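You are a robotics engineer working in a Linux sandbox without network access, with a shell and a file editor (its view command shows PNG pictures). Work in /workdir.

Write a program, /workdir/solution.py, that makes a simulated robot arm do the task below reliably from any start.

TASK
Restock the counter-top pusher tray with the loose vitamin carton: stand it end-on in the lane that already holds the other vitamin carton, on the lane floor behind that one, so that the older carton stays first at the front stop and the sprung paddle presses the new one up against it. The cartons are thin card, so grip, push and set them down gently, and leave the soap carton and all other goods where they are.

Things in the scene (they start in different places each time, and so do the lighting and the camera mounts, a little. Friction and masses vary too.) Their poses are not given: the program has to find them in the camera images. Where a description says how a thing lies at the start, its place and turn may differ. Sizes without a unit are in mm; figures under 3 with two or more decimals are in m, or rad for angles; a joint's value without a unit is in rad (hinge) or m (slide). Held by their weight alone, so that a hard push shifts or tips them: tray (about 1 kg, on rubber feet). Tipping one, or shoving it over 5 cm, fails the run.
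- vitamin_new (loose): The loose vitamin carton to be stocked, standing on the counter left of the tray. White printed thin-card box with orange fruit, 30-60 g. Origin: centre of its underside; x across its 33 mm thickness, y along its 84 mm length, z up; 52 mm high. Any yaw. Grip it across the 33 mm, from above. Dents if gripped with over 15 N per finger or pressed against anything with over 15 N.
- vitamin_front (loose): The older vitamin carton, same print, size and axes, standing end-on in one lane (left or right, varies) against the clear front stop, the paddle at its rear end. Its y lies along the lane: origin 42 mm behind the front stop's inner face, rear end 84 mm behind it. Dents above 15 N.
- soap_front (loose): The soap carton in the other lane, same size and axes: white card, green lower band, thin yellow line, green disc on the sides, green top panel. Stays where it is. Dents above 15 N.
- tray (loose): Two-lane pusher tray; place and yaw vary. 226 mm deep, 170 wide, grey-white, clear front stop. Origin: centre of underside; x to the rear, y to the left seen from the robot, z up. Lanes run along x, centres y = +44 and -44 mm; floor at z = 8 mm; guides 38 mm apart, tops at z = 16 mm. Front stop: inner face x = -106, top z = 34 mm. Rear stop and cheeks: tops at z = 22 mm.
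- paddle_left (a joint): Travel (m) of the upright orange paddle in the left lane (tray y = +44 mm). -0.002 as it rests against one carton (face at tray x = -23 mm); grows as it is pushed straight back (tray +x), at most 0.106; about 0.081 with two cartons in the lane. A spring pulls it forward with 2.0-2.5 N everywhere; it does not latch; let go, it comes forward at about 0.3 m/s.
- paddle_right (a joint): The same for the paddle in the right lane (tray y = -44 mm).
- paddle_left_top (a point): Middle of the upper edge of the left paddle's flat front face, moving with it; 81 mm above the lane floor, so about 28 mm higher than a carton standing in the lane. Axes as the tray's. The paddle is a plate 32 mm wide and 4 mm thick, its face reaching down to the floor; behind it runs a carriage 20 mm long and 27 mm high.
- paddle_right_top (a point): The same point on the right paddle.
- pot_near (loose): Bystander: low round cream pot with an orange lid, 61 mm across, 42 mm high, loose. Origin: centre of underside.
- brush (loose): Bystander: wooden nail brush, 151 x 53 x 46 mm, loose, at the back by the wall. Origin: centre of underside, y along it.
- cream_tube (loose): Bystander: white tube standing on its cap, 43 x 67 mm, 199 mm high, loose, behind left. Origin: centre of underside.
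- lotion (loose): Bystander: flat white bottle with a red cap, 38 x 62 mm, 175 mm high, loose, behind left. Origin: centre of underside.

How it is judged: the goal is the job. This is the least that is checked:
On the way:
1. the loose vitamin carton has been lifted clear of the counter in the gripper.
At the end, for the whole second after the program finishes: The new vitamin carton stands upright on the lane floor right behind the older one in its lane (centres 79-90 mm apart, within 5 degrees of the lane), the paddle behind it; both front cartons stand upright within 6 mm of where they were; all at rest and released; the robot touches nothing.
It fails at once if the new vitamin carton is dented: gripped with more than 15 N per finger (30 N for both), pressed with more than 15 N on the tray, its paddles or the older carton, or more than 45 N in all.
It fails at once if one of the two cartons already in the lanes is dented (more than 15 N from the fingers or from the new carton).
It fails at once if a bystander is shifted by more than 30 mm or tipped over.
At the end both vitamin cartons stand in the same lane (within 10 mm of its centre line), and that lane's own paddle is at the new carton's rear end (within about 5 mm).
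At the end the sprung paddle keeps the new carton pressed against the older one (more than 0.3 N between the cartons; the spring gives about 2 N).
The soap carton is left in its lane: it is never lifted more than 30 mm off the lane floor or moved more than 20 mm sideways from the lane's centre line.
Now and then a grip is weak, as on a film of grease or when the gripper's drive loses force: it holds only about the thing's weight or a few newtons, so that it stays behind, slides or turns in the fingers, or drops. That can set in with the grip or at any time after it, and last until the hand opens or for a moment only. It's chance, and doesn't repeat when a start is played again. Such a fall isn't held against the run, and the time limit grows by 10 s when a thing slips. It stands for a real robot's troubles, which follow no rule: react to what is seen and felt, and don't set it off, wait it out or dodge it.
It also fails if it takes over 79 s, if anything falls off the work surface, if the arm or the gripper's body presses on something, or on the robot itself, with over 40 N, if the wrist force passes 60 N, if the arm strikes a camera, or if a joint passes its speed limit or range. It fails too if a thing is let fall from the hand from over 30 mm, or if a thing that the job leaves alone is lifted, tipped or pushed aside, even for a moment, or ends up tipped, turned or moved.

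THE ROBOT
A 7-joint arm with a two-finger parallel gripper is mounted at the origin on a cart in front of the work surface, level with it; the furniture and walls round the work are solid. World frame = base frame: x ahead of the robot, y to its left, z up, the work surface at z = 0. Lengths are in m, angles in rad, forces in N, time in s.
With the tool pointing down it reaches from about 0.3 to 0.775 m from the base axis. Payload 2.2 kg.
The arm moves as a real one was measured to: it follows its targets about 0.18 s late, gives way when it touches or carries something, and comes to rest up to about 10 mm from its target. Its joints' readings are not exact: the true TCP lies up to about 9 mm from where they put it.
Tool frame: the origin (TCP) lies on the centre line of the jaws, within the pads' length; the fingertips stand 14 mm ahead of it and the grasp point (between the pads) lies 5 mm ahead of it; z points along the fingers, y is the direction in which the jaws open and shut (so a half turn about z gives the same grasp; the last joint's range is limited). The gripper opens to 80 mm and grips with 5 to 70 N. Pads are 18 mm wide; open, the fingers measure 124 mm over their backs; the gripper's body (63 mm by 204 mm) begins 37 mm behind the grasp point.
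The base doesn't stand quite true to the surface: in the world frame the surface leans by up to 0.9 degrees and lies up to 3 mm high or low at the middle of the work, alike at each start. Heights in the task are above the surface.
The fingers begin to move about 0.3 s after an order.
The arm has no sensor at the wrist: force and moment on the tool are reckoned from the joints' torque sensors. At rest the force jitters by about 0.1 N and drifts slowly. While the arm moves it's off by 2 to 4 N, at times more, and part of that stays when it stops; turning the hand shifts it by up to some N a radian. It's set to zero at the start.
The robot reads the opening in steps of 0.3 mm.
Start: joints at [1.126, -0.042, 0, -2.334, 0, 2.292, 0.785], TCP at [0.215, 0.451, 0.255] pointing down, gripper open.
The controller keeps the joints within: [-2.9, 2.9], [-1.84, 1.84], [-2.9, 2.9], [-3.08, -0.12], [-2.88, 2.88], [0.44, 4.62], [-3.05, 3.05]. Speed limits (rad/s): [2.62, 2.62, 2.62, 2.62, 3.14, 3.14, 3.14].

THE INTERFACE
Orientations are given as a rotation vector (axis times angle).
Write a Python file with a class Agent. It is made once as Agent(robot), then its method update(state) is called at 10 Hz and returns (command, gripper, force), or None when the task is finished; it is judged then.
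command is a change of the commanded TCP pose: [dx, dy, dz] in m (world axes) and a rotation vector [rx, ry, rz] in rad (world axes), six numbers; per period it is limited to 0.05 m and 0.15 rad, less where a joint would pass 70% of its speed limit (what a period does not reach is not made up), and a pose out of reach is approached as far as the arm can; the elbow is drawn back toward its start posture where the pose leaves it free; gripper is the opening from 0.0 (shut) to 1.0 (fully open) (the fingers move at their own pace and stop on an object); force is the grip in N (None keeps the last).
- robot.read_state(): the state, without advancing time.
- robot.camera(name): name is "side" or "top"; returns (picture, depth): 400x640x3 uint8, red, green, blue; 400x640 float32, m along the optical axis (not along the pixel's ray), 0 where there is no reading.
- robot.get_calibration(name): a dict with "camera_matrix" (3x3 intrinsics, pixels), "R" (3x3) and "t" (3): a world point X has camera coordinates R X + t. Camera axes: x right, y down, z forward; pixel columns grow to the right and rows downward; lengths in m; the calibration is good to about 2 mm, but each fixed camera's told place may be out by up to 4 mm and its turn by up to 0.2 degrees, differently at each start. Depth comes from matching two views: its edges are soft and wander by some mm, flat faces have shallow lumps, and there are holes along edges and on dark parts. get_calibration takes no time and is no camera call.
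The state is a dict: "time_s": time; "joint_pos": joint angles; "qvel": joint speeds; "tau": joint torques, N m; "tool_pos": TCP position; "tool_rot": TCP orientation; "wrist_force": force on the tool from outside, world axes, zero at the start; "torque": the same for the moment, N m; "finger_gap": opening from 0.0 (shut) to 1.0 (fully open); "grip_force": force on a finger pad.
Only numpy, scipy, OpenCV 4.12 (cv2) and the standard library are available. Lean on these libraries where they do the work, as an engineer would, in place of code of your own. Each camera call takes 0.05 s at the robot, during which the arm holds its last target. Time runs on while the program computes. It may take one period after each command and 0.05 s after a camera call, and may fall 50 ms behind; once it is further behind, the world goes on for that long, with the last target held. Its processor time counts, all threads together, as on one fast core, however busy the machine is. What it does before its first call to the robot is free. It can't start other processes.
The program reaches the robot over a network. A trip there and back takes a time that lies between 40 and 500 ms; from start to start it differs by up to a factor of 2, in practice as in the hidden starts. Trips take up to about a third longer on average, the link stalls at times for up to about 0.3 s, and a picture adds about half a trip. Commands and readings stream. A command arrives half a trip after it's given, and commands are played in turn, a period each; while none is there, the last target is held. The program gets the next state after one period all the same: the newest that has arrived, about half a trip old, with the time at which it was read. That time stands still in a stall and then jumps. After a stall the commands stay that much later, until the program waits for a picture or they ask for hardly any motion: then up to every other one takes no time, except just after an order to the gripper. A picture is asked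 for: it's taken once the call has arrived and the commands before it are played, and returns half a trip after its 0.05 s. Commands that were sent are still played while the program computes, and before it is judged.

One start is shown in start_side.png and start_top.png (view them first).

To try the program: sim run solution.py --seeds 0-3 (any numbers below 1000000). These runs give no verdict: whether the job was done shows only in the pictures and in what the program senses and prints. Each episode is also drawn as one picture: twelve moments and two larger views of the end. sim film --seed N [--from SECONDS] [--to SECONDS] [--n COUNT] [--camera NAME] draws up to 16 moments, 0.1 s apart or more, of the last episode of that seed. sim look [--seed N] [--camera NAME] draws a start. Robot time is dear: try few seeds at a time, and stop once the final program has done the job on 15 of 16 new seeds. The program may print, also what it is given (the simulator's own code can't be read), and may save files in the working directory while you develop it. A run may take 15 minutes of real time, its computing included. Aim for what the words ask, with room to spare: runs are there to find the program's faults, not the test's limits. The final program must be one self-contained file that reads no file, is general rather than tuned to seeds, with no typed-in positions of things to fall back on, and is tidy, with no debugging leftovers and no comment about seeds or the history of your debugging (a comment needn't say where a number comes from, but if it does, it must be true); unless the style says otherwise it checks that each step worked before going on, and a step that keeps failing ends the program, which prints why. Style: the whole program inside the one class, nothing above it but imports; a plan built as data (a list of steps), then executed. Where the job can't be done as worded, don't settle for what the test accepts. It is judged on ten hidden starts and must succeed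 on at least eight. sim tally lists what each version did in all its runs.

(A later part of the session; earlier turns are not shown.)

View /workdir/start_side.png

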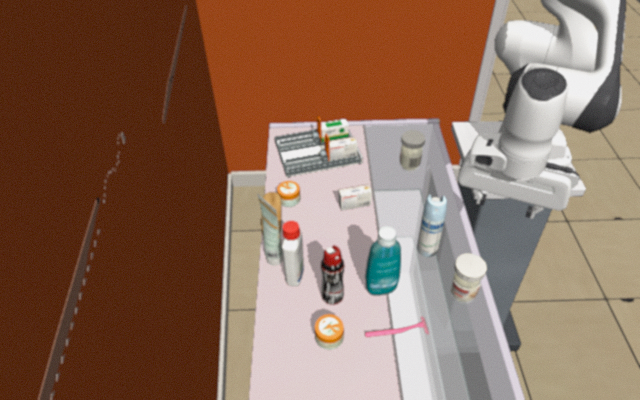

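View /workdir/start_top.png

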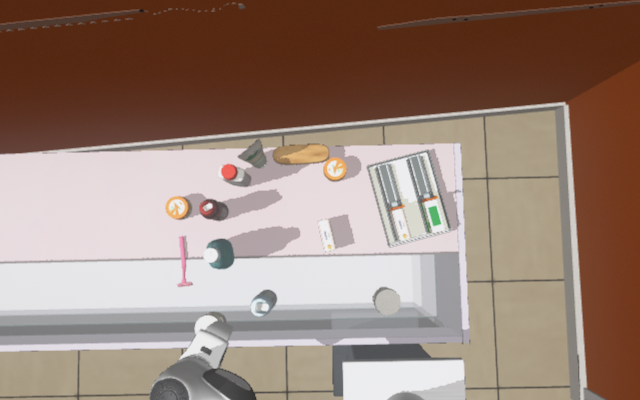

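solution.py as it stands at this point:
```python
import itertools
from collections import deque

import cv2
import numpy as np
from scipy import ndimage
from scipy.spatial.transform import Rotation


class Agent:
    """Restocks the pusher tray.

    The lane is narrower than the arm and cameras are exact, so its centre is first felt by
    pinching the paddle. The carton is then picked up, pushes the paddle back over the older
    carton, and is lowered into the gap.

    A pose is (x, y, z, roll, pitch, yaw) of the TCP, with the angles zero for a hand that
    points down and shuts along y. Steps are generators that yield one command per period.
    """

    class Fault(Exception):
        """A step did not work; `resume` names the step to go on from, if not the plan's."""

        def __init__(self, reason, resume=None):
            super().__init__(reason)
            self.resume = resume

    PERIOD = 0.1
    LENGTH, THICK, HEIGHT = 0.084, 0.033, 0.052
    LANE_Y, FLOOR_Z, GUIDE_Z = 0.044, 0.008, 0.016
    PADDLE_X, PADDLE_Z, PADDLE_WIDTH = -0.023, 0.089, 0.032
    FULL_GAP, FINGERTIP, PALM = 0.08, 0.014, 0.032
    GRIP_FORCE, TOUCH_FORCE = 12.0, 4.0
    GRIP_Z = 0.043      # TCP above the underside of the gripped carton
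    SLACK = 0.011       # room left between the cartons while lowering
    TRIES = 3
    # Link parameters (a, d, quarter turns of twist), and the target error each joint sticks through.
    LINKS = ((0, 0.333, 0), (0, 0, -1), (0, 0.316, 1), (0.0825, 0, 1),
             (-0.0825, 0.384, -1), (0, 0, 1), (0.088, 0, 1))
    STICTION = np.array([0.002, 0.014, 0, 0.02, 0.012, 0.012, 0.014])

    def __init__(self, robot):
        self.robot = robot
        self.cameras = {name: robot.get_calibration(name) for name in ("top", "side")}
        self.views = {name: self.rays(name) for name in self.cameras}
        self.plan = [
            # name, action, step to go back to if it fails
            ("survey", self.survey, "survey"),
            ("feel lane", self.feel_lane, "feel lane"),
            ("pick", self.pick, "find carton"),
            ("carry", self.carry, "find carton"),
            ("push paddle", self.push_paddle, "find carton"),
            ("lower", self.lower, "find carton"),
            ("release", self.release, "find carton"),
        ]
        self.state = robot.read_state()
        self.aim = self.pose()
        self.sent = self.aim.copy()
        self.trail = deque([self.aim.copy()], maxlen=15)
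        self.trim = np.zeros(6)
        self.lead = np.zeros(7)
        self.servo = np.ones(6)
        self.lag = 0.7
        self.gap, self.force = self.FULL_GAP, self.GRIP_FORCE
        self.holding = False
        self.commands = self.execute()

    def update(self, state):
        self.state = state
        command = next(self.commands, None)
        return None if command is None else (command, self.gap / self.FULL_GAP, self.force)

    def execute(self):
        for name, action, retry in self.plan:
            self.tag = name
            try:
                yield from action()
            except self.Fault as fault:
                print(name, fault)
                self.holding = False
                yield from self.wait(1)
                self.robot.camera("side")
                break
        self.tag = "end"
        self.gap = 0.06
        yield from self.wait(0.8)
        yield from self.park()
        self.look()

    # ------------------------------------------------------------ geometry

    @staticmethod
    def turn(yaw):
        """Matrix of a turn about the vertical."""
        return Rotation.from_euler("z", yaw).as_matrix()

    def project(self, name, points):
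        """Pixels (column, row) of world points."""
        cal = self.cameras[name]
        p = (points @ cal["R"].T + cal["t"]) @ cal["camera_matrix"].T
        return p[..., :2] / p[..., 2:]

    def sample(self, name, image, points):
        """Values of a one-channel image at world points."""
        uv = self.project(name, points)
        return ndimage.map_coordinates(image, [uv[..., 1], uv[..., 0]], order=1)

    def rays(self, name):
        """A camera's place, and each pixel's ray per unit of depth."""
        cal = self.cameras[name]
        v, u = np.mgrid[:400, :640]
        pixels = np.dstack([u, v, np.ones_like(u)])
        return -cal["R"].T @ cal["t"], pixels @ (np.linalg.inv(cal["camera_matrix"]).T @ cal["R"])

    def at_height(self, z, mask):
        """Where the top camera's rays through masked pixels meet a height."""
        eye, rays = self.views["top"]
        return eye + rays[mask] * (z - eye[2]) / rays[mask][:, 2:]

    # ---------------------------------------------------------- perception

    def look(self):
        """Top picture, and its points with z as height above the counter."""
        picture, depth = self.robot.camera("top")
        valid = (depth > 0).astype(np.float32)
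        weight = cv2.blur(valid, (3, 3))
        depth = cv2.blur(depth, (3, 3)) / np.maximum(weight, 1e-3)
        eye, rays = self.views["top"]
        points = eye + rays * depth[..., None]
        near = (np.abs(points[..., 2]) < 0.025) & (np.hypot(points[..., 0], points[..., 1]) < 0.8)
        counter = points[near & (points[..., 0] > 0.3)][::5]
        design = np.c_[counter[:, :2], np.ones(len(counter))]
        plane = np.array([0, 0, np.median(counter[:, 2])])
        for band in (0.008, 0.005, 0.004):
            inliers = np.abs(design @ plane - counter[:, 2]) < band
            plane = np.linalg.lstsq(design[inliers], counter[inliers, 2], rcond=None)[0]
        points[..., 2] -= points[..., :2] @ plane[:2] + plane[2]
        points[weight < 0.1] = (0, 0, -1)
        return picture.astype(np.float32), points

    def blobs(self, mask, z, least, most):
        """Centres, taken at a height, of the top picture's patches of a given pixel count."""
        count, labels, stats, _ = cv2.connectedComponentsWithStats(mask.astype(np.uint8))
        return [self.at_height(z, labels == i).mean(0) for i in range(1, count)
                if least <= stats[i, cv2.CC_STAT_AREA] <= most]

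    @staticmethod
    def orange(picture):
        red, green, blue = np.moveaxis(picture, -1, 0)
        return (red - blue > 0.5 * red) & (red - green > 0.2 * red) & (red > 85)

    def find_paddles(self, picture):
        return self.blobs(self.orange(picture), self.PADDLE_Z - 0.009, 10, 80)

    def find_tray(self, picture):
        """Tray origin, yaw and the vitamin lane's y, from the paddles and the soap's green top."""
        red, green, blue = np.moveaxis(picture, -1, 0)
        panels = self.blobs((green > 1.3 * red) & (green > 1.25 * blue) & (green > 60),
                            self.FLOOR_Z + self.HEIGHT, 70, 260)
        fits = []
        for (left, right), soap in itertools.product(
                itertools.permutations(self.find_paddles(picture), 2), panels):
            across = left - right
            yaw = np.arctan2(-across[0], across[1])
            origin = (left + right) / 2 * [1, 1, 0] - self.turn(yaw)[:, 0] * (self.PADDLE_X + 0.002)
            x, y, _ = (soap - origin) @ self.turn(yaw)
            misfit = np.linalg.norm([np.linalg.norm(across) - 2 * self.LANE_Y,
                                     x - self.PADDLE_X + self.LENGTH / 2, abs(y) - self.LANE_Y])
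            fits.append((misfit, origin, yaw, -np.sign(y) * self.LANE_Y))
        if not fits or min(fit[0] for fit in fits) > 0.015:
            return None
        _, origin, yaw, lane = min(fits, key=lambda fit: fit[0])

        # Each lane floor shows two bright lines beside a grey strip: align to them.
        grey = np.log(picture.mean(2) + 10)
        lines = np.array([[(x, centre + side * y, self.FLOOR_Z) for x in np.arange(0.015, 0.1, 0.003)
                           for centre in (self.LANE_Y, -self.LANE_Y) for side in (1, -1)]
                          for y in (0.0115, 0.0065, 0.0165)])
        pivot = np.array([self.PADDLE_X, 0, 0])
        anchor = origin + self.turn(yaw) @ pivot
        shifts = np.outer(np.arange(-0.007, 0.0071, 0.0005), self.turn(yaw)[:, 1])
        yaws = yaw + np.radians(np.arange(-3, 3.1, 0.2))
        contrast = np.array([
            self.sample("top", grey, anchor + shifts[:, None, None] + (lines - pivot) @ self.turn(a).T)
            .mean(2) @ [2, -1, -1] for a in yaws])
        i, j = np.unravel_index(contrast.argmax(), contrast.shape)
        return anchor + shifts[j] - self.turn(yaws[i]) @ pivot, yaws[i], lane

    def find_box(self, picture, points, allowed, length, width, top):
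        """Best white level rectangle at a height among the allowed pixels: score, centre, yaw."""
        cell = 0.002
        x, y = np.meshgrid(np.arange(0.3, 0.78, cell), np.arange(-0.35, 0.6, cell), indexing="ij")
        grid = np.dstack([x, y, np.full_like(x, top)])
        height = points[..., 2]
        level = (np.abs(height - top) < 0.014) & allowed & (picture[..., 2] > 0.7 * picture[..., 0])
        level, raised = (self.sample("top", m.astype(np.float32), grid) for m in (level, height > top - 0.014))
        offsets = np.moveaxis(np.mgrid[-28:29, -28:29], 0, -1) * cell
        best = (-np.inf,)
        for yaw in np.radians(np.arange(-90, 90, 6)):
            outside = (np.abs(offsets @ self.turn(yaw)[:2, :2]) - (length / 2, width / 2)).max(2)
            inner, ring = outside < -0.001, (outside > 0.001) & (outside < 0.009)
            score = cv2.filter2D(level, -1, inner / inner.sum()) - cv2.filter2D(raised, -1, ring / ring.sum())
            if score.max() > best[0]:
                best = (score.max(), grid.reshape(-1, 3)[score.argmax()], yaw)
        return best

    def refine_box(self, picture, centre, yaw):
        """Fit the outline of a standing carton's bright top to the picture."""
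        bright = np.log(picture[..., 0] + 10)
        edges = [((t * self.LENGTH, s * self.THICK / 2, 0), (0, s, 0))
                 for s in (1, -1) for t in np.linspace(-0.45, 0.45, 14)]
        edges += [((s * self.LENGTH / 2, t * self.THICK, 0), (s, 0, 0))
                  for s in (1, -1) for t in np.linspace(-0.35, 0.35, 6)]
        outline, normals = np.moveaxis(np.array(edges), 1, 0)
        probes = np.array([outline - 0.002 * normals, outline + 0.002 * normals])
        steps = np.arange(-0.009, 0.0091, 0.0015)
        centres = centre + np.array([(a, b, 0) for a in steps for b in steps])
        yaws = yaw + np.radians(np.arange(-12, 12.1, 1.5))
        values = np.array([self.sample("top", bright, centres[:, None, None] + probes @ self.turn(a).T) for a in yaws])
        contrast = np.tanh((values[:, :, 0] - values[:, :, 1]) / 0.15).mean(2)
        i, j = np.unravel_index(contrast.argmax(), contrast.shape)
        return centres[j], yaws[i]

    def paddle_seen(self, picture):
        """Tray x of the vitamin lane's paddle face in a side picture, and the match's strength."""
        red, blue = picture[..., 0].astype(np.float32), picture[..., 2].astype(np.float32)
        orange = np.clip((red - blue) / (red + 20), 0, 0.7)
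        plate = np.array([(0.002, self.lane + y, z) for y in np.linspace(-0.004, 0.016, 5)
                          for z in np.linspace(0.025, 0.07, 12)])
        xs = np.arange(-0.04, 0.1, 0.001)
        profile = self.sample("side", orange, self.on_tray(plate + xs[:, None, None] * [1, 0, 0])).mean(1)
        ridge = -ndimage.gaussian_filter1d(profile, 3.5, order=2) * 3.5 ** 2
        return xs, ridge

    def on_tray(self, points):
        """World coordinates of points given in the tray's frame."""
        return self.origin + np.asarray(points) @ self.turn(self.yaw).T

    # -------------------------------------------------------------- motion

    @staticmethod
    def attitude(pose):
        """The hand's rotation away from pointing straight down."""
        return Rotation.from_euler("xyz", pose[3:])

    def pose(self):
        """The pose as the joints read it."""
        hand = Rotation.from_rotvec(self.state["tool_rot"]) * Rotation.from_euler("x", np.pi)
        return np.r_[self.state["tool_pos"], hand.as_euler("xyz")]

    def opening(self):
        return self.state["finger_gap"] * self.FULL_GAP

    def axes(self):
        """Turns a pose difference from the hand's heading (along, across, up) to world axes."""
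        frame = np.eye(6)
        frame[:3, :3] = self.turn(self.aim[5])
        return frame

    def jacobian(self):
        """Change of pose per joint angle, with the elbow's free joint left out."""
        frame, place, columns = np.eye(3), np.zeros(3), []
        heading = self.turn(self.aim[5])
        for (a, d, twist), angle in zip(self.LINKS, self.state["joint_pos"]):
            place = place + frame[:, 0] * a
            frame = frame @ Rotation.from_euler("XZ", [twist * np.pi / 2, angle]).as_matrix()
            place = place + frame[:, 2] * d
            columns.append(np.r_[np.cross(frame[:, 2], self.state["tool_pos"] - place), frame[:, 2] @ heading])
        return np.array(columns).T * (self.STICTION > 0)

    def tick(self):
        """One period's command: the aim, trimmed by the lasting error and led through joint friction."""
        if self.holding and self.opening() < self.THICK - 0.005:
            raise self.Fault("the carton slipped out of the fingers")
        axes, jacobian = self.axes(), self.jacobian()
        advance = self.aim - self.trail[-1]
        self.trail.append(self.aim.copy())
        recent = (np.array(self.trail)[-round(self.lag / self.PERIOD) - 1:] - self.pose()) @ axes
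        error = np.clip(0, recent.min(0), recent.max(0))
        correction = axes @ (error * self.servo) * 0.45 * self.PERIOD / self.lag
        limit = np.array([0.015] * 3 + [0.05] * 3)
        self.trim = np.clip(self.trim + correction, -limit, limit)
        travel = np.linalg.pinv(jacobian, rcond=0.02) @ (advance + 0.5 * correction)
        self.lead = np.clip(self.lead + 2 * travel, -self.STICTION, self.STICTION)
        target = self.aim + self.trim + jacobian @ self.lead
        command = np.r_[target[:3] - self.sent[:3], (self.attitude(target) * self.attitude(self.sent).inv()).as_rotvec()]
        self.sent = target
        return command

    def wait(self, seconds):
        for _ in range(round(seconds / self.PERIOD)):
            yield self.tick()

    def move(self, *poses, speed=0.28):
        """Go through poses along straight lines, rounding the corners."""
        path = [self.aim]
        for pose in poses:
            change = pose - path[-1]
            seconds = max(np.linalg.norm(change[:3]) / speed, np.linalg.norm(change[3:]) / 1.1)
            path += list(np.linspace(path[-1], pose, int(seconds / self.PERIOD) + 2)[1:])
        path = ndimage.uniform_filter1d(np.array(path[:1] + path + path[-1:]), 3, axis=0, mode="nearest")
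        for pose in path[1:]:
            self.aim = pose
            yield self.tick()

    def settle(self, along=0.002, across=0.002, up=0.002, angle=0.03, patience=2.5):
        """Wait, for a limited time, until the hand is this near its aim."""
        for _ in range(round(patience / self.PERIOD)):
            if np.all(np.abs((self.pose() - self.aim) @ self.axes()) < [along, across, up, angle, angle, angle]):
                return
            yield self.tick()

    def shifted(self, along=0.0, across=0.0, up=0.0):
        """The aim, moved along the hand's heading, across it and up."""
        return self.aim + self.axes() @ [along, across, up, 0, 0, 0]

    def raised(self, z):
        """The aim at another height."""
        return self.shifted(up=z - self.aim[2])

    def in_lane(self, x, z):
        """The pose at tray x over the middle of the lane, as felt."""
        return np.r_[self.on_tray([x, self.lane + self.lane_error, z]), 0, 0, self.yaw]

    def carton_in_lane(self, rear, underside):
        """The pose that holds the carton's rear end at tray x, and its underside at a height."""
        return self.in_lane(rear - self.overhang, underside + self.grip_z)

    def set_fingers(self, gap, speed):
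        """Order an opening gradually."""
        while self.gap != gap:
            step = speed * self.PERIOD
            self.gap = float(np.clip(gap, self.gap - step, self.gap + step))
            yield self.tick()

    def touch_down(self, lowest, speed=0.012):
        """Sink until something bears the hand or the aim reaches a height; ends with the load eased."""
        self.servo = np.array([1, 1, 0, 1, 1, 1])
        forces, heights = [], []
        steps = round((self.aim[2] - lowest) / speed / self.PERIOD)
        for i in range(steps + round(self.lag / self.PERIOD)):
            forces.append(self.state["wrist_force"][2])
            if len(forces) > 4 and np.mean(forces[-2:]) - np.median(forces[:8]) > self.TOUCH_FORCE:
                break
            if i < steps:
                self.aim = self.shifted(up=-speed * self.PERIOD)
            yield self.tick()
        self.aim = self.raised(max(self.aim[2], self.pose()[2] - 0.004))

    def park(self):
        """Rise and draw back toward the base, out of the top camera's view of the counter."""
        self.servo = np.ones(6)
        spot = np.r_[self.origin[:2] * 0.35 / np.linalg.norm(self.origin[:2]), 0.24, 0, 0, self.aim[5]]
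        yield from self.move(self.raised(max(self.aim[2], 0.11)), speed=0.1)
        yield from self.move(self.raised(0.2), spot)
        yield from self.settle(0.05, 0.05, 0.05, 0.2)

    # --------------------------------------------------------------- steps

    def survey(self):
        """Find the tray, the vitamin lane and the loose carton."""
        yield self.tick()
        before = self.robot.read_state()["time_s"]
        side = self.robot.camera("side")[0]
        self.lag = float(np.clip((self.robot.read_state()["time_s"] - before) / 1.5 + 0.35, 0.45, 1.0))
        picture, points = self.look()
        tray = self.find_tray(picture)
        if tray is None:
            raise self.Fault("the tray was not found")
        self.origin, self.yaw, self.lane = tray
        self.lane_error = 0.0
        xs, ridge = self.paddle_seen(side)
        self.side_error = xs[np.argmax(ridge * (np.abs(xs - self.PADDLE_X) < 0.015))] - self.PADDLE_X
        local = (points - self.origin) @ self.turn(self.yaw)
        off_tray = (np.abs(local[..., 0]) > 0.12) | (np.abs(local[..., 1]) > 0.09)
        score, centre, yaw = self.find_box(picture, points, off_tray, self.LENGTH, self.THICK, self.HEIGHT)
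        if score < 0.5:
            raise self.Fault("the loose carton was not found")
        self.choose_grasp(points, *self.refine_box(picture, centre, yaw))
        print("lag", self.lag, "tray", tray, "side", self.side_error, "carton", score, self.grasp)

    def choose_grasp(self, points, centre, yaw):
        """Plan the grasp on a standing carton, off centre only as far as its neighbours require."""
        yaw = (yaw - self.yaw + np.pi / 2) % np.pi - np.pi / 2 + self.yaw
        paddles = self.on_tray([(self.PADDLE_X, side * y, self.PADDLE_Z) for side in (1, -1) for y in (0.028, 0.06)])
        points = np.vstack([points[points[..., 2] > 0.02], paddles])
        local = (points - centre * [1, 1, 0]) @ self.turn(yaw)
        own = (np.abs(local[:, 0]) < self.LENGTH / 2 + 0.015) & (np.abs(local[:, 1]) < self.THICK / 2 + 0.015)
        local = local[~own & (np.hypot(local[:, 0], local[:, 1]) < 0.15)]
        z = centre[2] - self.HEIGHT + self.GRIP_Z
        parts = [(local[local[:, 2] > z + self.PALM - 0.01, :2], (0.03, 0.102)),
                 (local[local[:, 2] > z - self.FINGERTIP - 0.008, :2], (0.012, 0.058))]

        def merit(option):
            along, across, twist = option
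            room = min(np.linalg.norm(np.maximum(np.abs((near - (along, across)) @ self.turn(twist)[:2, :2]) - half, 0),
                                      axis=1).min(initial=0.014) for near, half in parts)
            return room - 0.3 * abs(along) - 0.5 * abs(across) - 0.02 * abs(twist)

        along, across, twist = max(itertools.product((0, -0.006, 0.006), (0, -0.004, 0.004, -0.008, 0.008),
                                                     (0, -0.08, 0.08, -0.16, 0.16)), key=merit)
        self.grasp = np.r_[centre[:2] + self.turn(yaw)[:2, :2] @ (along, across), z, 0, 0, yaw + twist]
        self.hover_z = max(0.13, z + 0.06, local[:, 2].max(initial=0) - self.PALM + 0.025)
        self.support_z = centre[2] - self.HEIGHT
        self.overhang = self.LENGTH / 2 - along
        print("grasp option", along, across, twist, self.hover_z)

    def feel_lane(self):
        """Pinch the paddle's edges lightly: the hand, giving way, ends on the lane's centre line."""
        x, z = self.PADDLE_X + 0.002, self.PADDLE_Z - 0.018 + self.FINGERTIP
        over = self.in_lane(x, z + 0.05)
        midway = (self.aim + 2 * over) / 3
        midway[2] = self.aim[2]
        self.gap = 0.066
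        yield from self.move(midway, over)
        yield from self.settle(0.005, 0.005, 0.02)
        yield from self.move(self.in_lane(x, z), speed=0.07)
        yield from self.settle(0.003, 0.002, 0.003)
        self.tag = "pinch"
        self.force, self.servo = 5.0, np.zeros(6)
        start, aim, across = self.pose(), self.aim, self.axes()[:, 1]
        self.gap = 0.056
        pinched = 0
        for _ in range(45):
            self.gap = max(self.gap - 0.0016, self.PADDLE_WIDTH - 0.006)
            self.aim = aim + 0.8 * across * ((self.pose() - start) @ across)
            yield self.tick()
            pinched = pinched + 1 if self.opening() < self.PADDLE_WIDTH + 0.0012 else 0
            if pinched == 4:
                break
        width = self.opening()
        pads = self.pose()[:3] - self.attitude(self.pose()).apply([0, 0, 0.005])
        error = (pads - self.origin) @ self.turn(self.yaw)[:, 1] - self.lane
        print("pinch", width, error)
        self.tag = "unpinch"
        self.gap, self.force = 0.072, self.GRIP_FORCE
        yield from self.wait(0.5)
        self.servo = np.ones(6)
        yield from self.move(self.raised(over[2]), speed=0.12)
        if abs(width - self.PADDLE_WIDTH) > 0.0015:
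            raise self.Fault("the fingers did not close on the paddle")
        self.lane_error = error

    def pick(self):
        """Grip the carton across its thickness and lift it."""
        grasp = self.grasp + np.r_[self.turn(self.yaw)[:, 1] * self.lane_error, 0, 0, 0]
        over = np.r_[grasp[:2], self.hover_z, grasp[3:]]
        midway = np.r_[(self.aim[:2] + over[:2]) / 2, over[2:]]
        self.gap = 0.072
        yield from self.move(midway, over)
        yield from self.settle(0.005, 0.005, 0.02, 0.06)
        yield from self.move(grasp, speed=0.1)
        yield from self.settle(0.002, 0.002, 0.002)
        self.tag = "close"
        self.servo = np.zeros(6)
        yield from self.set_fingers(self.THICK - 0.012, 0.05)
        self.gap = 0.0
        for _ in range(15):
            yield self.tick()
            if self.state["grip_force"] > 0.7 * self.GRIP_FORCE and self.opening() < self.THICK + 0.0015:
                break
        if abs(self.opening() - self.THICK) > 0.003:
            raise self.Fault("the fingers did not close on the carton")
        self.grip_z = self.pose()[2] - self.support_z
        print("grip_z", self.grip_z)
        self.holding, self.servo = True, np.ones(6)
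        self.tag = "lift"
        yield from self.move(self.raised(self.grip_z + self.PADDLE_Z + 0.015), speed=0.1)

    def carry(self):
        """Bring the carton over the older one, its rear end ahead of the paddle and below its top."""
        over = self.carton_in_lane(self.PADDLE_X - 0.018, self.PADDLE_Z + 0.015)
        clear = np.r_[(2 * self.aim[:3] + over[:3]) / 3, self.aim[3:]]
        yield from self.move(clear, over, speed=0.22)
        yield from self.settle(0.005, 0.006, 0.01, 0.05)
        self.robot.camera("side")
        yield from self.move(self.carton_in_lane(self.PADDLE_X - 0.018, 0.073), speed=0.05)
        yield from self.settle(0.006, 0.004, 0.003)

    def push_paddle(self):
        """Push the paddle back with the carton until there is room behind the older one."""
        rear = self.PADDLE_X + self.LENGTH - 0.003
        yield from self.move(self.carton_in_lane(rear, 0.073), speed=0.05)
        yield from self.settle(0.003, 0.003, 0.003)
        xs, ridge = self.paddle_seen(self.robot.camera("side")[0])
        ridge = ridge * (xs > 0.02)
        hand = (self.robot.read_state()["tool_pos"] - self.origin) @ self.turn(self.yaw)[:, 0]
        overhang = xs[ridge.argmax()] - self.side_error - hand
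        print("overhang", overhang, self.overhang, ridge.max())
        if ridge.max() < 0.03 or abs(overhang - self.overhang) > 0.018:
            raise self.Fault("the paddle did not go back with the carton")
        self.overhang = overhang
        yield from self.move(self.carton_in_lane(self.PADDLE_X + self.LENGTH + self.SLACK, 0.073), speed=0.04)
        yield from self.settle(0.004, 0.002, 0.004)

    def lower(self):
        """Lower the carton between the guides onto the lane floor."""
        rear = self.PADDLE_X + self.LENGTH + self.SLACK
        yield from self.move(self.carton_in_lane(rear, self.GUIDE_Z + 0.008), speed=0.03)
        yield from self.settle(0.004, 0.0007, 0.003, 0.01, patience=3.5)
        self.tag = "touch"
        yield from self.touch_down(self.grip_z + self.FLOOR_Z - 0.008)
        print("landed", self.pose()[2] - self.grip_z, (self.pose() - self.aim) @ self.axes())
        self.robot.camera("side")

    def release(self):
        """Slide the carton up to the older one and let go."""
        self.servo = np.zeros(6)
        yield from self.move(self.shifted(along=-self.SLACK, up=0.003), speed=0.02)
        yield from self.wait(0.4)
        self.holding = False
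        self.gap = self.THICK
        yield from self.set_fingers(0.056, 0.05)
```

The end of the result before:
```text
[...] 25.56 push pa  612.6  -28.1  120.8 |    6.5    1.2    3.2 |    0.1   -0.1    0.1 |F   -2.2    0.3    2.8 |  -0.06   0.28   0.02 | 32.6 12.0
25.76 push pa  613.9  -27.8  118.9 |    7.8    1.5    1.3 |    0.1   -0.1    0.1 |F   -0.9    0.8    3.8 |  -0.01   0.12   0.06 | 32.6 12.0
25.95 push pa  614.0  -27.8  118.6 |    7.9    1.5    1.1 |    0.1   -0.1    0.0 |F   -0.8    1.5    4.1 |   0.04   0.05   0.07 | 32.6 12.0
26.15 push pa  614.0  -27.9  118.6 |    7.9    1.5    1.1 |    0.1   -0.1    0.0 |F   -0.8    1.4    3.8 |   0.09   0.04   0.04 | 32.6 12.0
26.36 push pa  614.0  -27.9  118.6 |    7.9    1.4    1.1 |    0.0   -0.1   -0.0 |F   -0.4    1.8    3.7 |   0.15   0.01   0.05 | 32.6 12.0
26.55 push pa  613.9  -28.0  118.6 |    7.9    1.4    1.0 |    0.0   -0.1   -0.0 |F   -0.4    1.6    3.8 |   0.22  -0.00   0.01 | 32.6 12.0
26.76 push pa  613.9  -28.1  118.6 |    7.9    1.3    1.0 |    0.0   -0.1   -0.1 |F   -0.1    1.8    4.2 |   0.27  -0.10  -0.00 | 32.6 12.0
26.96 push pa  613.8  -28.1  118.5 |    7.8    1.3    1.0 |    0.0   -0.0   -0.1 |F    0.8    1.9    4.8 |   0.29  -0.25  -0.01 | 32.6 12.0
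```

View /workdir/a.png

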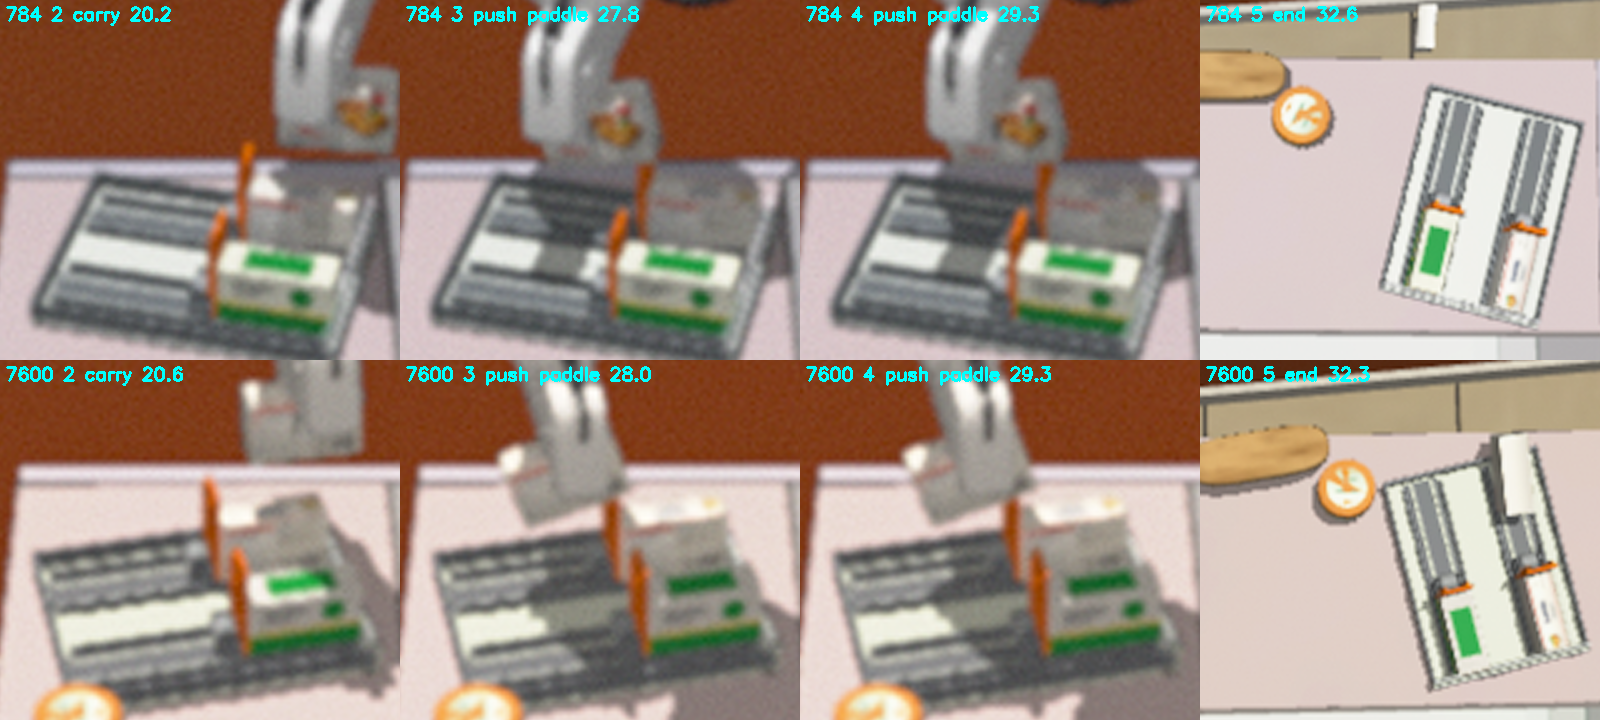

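```bash
cd /workdir; cat > idn.py <<'E'
import sys,pickle,numpy as np,cv2
from scipy.spatial.transform import Rotation as Rot
DH=[(0,.333,0),(0,0,-1),(0,.316,1),(.0825,0,1),(-.0825,.384,-1),(0,0,1),(.088,0,1)]
def fk(q):
    R=np.eye(3);p=np.zeros(3);ax=[];o=[]
    for (a,d,al),t in zip(DH,q):
        p=p+R[:,0]*a;R=R@Rot.from_euler('XZ',[al*np.pi/2,t]).as_matrix();p=p+R[:,2]*d;ax.append(R[:,2]);o.append(p)
    p=p+R[:,2]*.2056;R=R@Rot.from_euler('z',-np.pi/4).as_matrix()
    ax=np.array(ax);return p,R,np.r_[np.cross(ax,p-np.array(o)).T,ax.T]
def ik(q,P,Rr):
    q=q.copy()
    for _ in range(4):
        p,R,J=fk(q);J[:,2]=0;q+=np.linalg.pinv(J)@np.r_[P-p,(Rr*Rot.from_matrix(R).inv()).as_rotvec()]
    return q
def load(f):
    L=pickle.load(open(f,'rb'))['log'];Q=np.array([l['joint_pos'] for l in L]);C=[]
    for l in L:
        if 'sent' in l:C.append(ik(l['joint_pos'],l['sent'][:3],Rot.from_euler('xyz',l['sent'][3:])*Rot.from_euler('x',np.pi)))
        else:C.append(ik(l['joint_pos'],l['cmd'],Rot.from_rotvec(l['cR'])))
    return np.array([l['time_s'] for l in L]),Q,np.array(C),np.array([l['qvel'] for l in L])
if __name__=='__main__':
  im=np.full((1500,1800,3),255,'u1')
  for r,(f,t0,t1,d) in enumerate((('d/e1.pkl',35,57,4),('d/r7600.pkl',12,30,3))):
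    t,Q,C,V=load(f)
    for k,j in enumerate((1,3,5)):
        y0=(r*3+k)*250+125;m=(t>t0)&(t<t1);x=(t-t0)/(t1-t0)*1800
        e=np.roll(C[:,j],d)-Q[:,j]
        for g in(-.02,0,.02):cv2.line(im,(0,int(y0-g*2500)),(1800,int(y0-g*2500)),(200,200,200))
        cv2.polylines(im,[np.c_[x,y0-e*2500][m].astype('i4')],0,(0,0,255),2);cv2.polylines(im,[np.c_[x,y0-np.clip(V[:,j]*500,-120,120)][m].astype('i4')],0,(255,0,0))
  cv2.imwrite('a.png',im)
E
python3 idn.py
```

View /workdir/a.png

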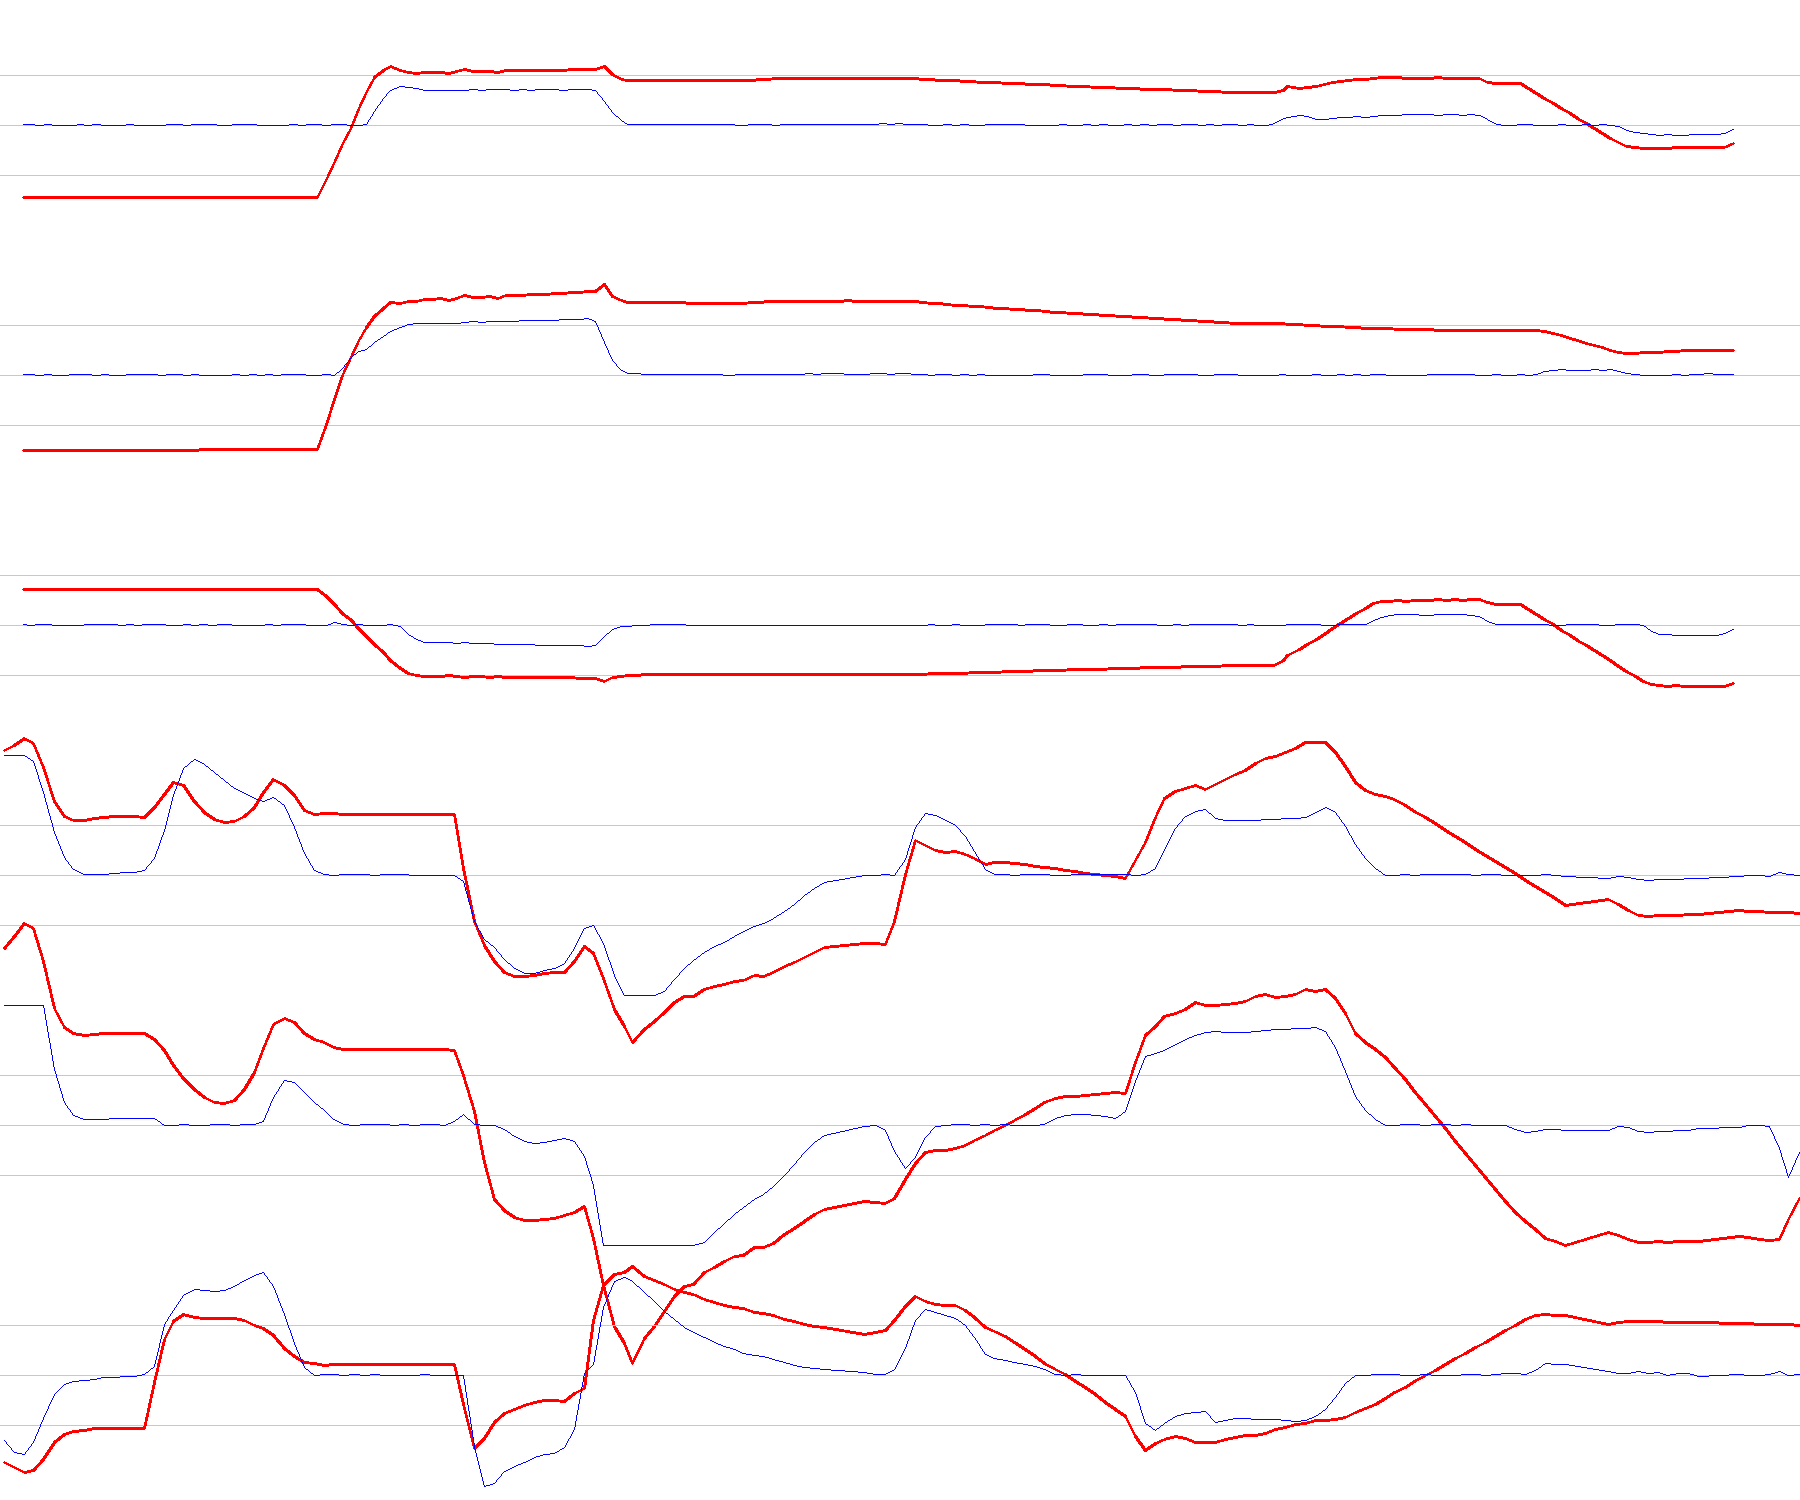

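```bash
cd /workdir; cat > fit.py <<'E'
from idn import *
from scipy.optimize import least_squares
np.set_printoptions(precision=3,suppress=True,linewidth=170)
D=[]
for f,segs in(('d/e1.pkl',[(1,8.4),(9.6,11),(18.3,24),(25.3,26.8),(28.2,30),(35.6,43),(44,57)]),('d/r7600.pkl',[(1.2,6.8),(9.3,15.6),(16.6,20.2),(21,23.8)]),('d/r784.pkl',[(1.2,6.8),(9.5,15.3),(16.6,20),(21,23)])):
    t,Q,C,V=load(f);A=np.gradient(V,axis=0)*10
    idx=np.array([i for i in range(8,len(t)) if any(a<t[i]<b for a,b in segs)]);J=np.array([fk(q)[2] for q in Q[idx]])
    D.append((idx,Q,C,V,A,J))
def res(p,js,raw=False):
    kx,kr,tau=400.,p[0],p[1];kq=p[2:9];fr=p[9:16];dq=p[16:23];out=[]
    for (idx,Q,C,V,A,J),d in zip(D,p[23:26]):
        Cd=np.array([np.interp(idx-d,np.arange(len(C)),C[:,j]) for j in range(7)]).T
        e=Cd-Q[idx];v=V[idx];W=np.array([kx]*3+[kr]*3)
        T=np.einsum('nki,k,nkj,nj->ni',J,W,J,e-tau*v)+kq*e-dq*v
        r=np.where(abs(v)>.008,T-fr*np.sign(v),T-np.clip(T,-fr,fr))/(1+10*abs(v).max(1,keepdims=True)+3*abs(A[idx]).max(1,keepdims=True))
        out.append(r[:,js].ravel())
    return np.concatenate(out)
p0=np.r_[15,.05,40,30,50,25,35,25,10,[.7]*7,4,6,5,5,3,2,1,3,2.5,2.5]
for js in([1,3,5],list(range(7))):
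    s=least_squares(lambda p:np.r_[res(p,js),.01*(p-p0)/p0],p0,loss='soft_l1',f_scale=.05);p=s.x
    print(p[:2],'\nkq',p[2:9],'\nf',p[9:16],'\nd',p[16:23],p[23:],np.std(res(p,js)))
E
python3 fit.py
```

```text
[-21.552   0.043] 
kq [40.    21.208 50.    -0.481 35.    41.25  10.   ] 
f [0.7   0.765 0.7   1.09  0.7   0.517 0.7  ] 
d [ 4.    -0.581  5.    -0.048  3.     1.16   1.   ] [3.834 3.37  4.155] 0.16609800121059407
[2.41  0.037] 
kq [ -0.806  12.745 -19.028  12.964  -1.129  42.938   0.06 ] 
f [0.386 0.77  0.443 1.344 0.071 0.743 0.05 ] 
d [-3.102 -0.832 -0.637  1.138 -0.596  1.268 -0.004] [3.796 3.289 3.955] 0.15699303761336336
```

```bash
cd /workdir; cat > ed.py <<'E'
def edit(*pairs,f='solution.py'):
    s=open(f).read()
    for p in pairs:
        if len(p)==2:
            assert s.count(p[0])==1,(s.count(p[0]),p[0]);s=s.replace(*p)
        else:
            i=s.index(p[0]);j=s.index(p[1],i) if p[1] else len(s);s=s[:i]+p[2]+s[j:]
    open(f,'w').write(s)
E
python3 - <<'E'
from ed import edit
edit(("    # Link parameters","\n    def __init__(self, robot)","    STICTION = np.array([0.0035, 0.0008, 0.003, 0, 0, 0.01])   # part of the lag that friction leaves\n"),
("np.zeros(7)","np.zeros(6)"),("GRIP_Z = 0.043","GRIP_Z = 0.041"),
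("    def jacobian","    def tick",""),
("        axes, jacobian = self.axes(), self.jacobian()\n","        axes = self.axes()\n"),
("        correction = axes @","        command = np.r_[",'''        if np.linalg.norm(recent[-1, :3] - recent[0, :3]) < 0.12 * self.lag:
            limit = np.array([0.012] * 3 + [0.05] * 3)
            self.trim = np.clip(self.trim + axes @ (error * self.servo) * 0.55 * self.PERIOD / self.lag, -limit, limit)
        self.lead = np.clip(self.lead + advance, -self.STICTION, self.STICTION)
        target = self.aim + self.trim + self.lead
'''),
("                self.holding = False\n                yield from self.wait(1)\n                self.robot.camera(\"side\")\n",'''                held, self.holding = self.opening() > 0.028 and self.holding, False
                self.robot.camera("side")
                if held:
                    yield from self.put_back()
'''),
("    def release(self):",'''    def put_back(self):
        """Ease the paddle forward again and stand the held carton where it was picked up."""
        self.servo = np.ones(6)
        yield from self.move(self.raised(max(self.aim[2], self.grip_z + self.PUSH_Z)), speed=0.05)
        yield from self.move(self.carton_in_lane(self.PADDLE_X - 0.018, self.aim[2] - self.grip_z), speed=0.06)
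        over = np.r_[self.grasp[:2], self.grip_z + 0.12, self.grasp[3:]]
        yield from self.move(self.raised(over[2]), np.r_[(self.aim[:2] + over[:2]) / 2, over[2:]], over, speed=0.2)
        yield from self.move(self.raised(self.grip_z + 0.025), speed=0.1)
        yield from self.settle(0.004, 0.004, 0.004)
        yield from self.touch_down(self.grip_z - 0.006)

    def release(self):'''),
("    TRIES = 3\n","    PUSH_Z = 0.071      # the carton's underside while it pushes the paddle\n    TRIES = 3\n"))
s=open('solution.py').read().replace("0.073)","self.PUSH_Z)");open('solution.py','w').write(s)
E
sh go 0-1
```

```text
seed 0: ran (42.19 s, 0.36 s of it while the program computed)
  peaks (forces smoothed over 0.04 s; joint_speed as a share of its limit): {'wrist_N': 4.35, 'joint_speed': 0.35}
  printed:
    grasp option 0.006 -0.008 -0.16 0.1854803292481301
    lag 0.5888666666666666 tray (array([ 0.56932088, -0.02864454,  0.        ]), np.float64(-0.2407694922719313), np.float64(-0.044)) side -0.001999999999999988 carton 0.77143025 [ 0.48670736  0.3316598   0.041       0.          0.         -0.13382006]
    pinch 0.03157863354037267 -0.00490252719174885
    grip_z 0.037834634539953595
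    overhang 0.0320172158743163 0.036000000000000004 0.09001398
    landed 0.009446021749405259 [-0.00055321  0.00112932  0.004       0.00036708 -0.00029133  0.00149556]
    d/r784.pkl survey 0.0, feel lane 0.0, pick 9.0, carry 18.7, push paddle 22.6, lower 27.1, release 34.9
seed 1: ran (37.28 s, 0.36 s of it while the program computed)
  peaks (forces smoothed over 0.04 s; joint_speed as a share of its limit): {'wrist_N': 3.94, 'joint_speed': 0.43}
  printed:
    grasp option 0 0 0 0.16829881171972294
    lag 0.5666666666666667 tray (array([0.57817619, 0.02130991, 0.        ]), np.float64(0.22274132576237704), np.float64(-0.044)) side 0.0030000000000000165 carton 0.69510406 [ 0.574       0.314       0.041       0.          0.         -1.33517688]
    pinch 0.03157863354037267 -0.011606866072497543
    grip_z 0.038061830070673305
    overhang 0.03338492804195223 0.042 0.17448685
    landed 0.0031141720857113322 [ 2.62637383e-04 -3.19790056e-05  3.11417209e-03  1.52640675e-05
     -4.87556444e-04 -7.87249135e-04]
    d/r7600.pkl survey 0.0, feel lane 0.0, pick 8.9, carry 16.3, push paddle 21.5, lower 25.4, release 30.1
seed 0 drawn, picture: /workdir/pics/film_31_0.png
seed 1 drawn, picture: /workdir/pics/film_31_1.png
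2 run
```

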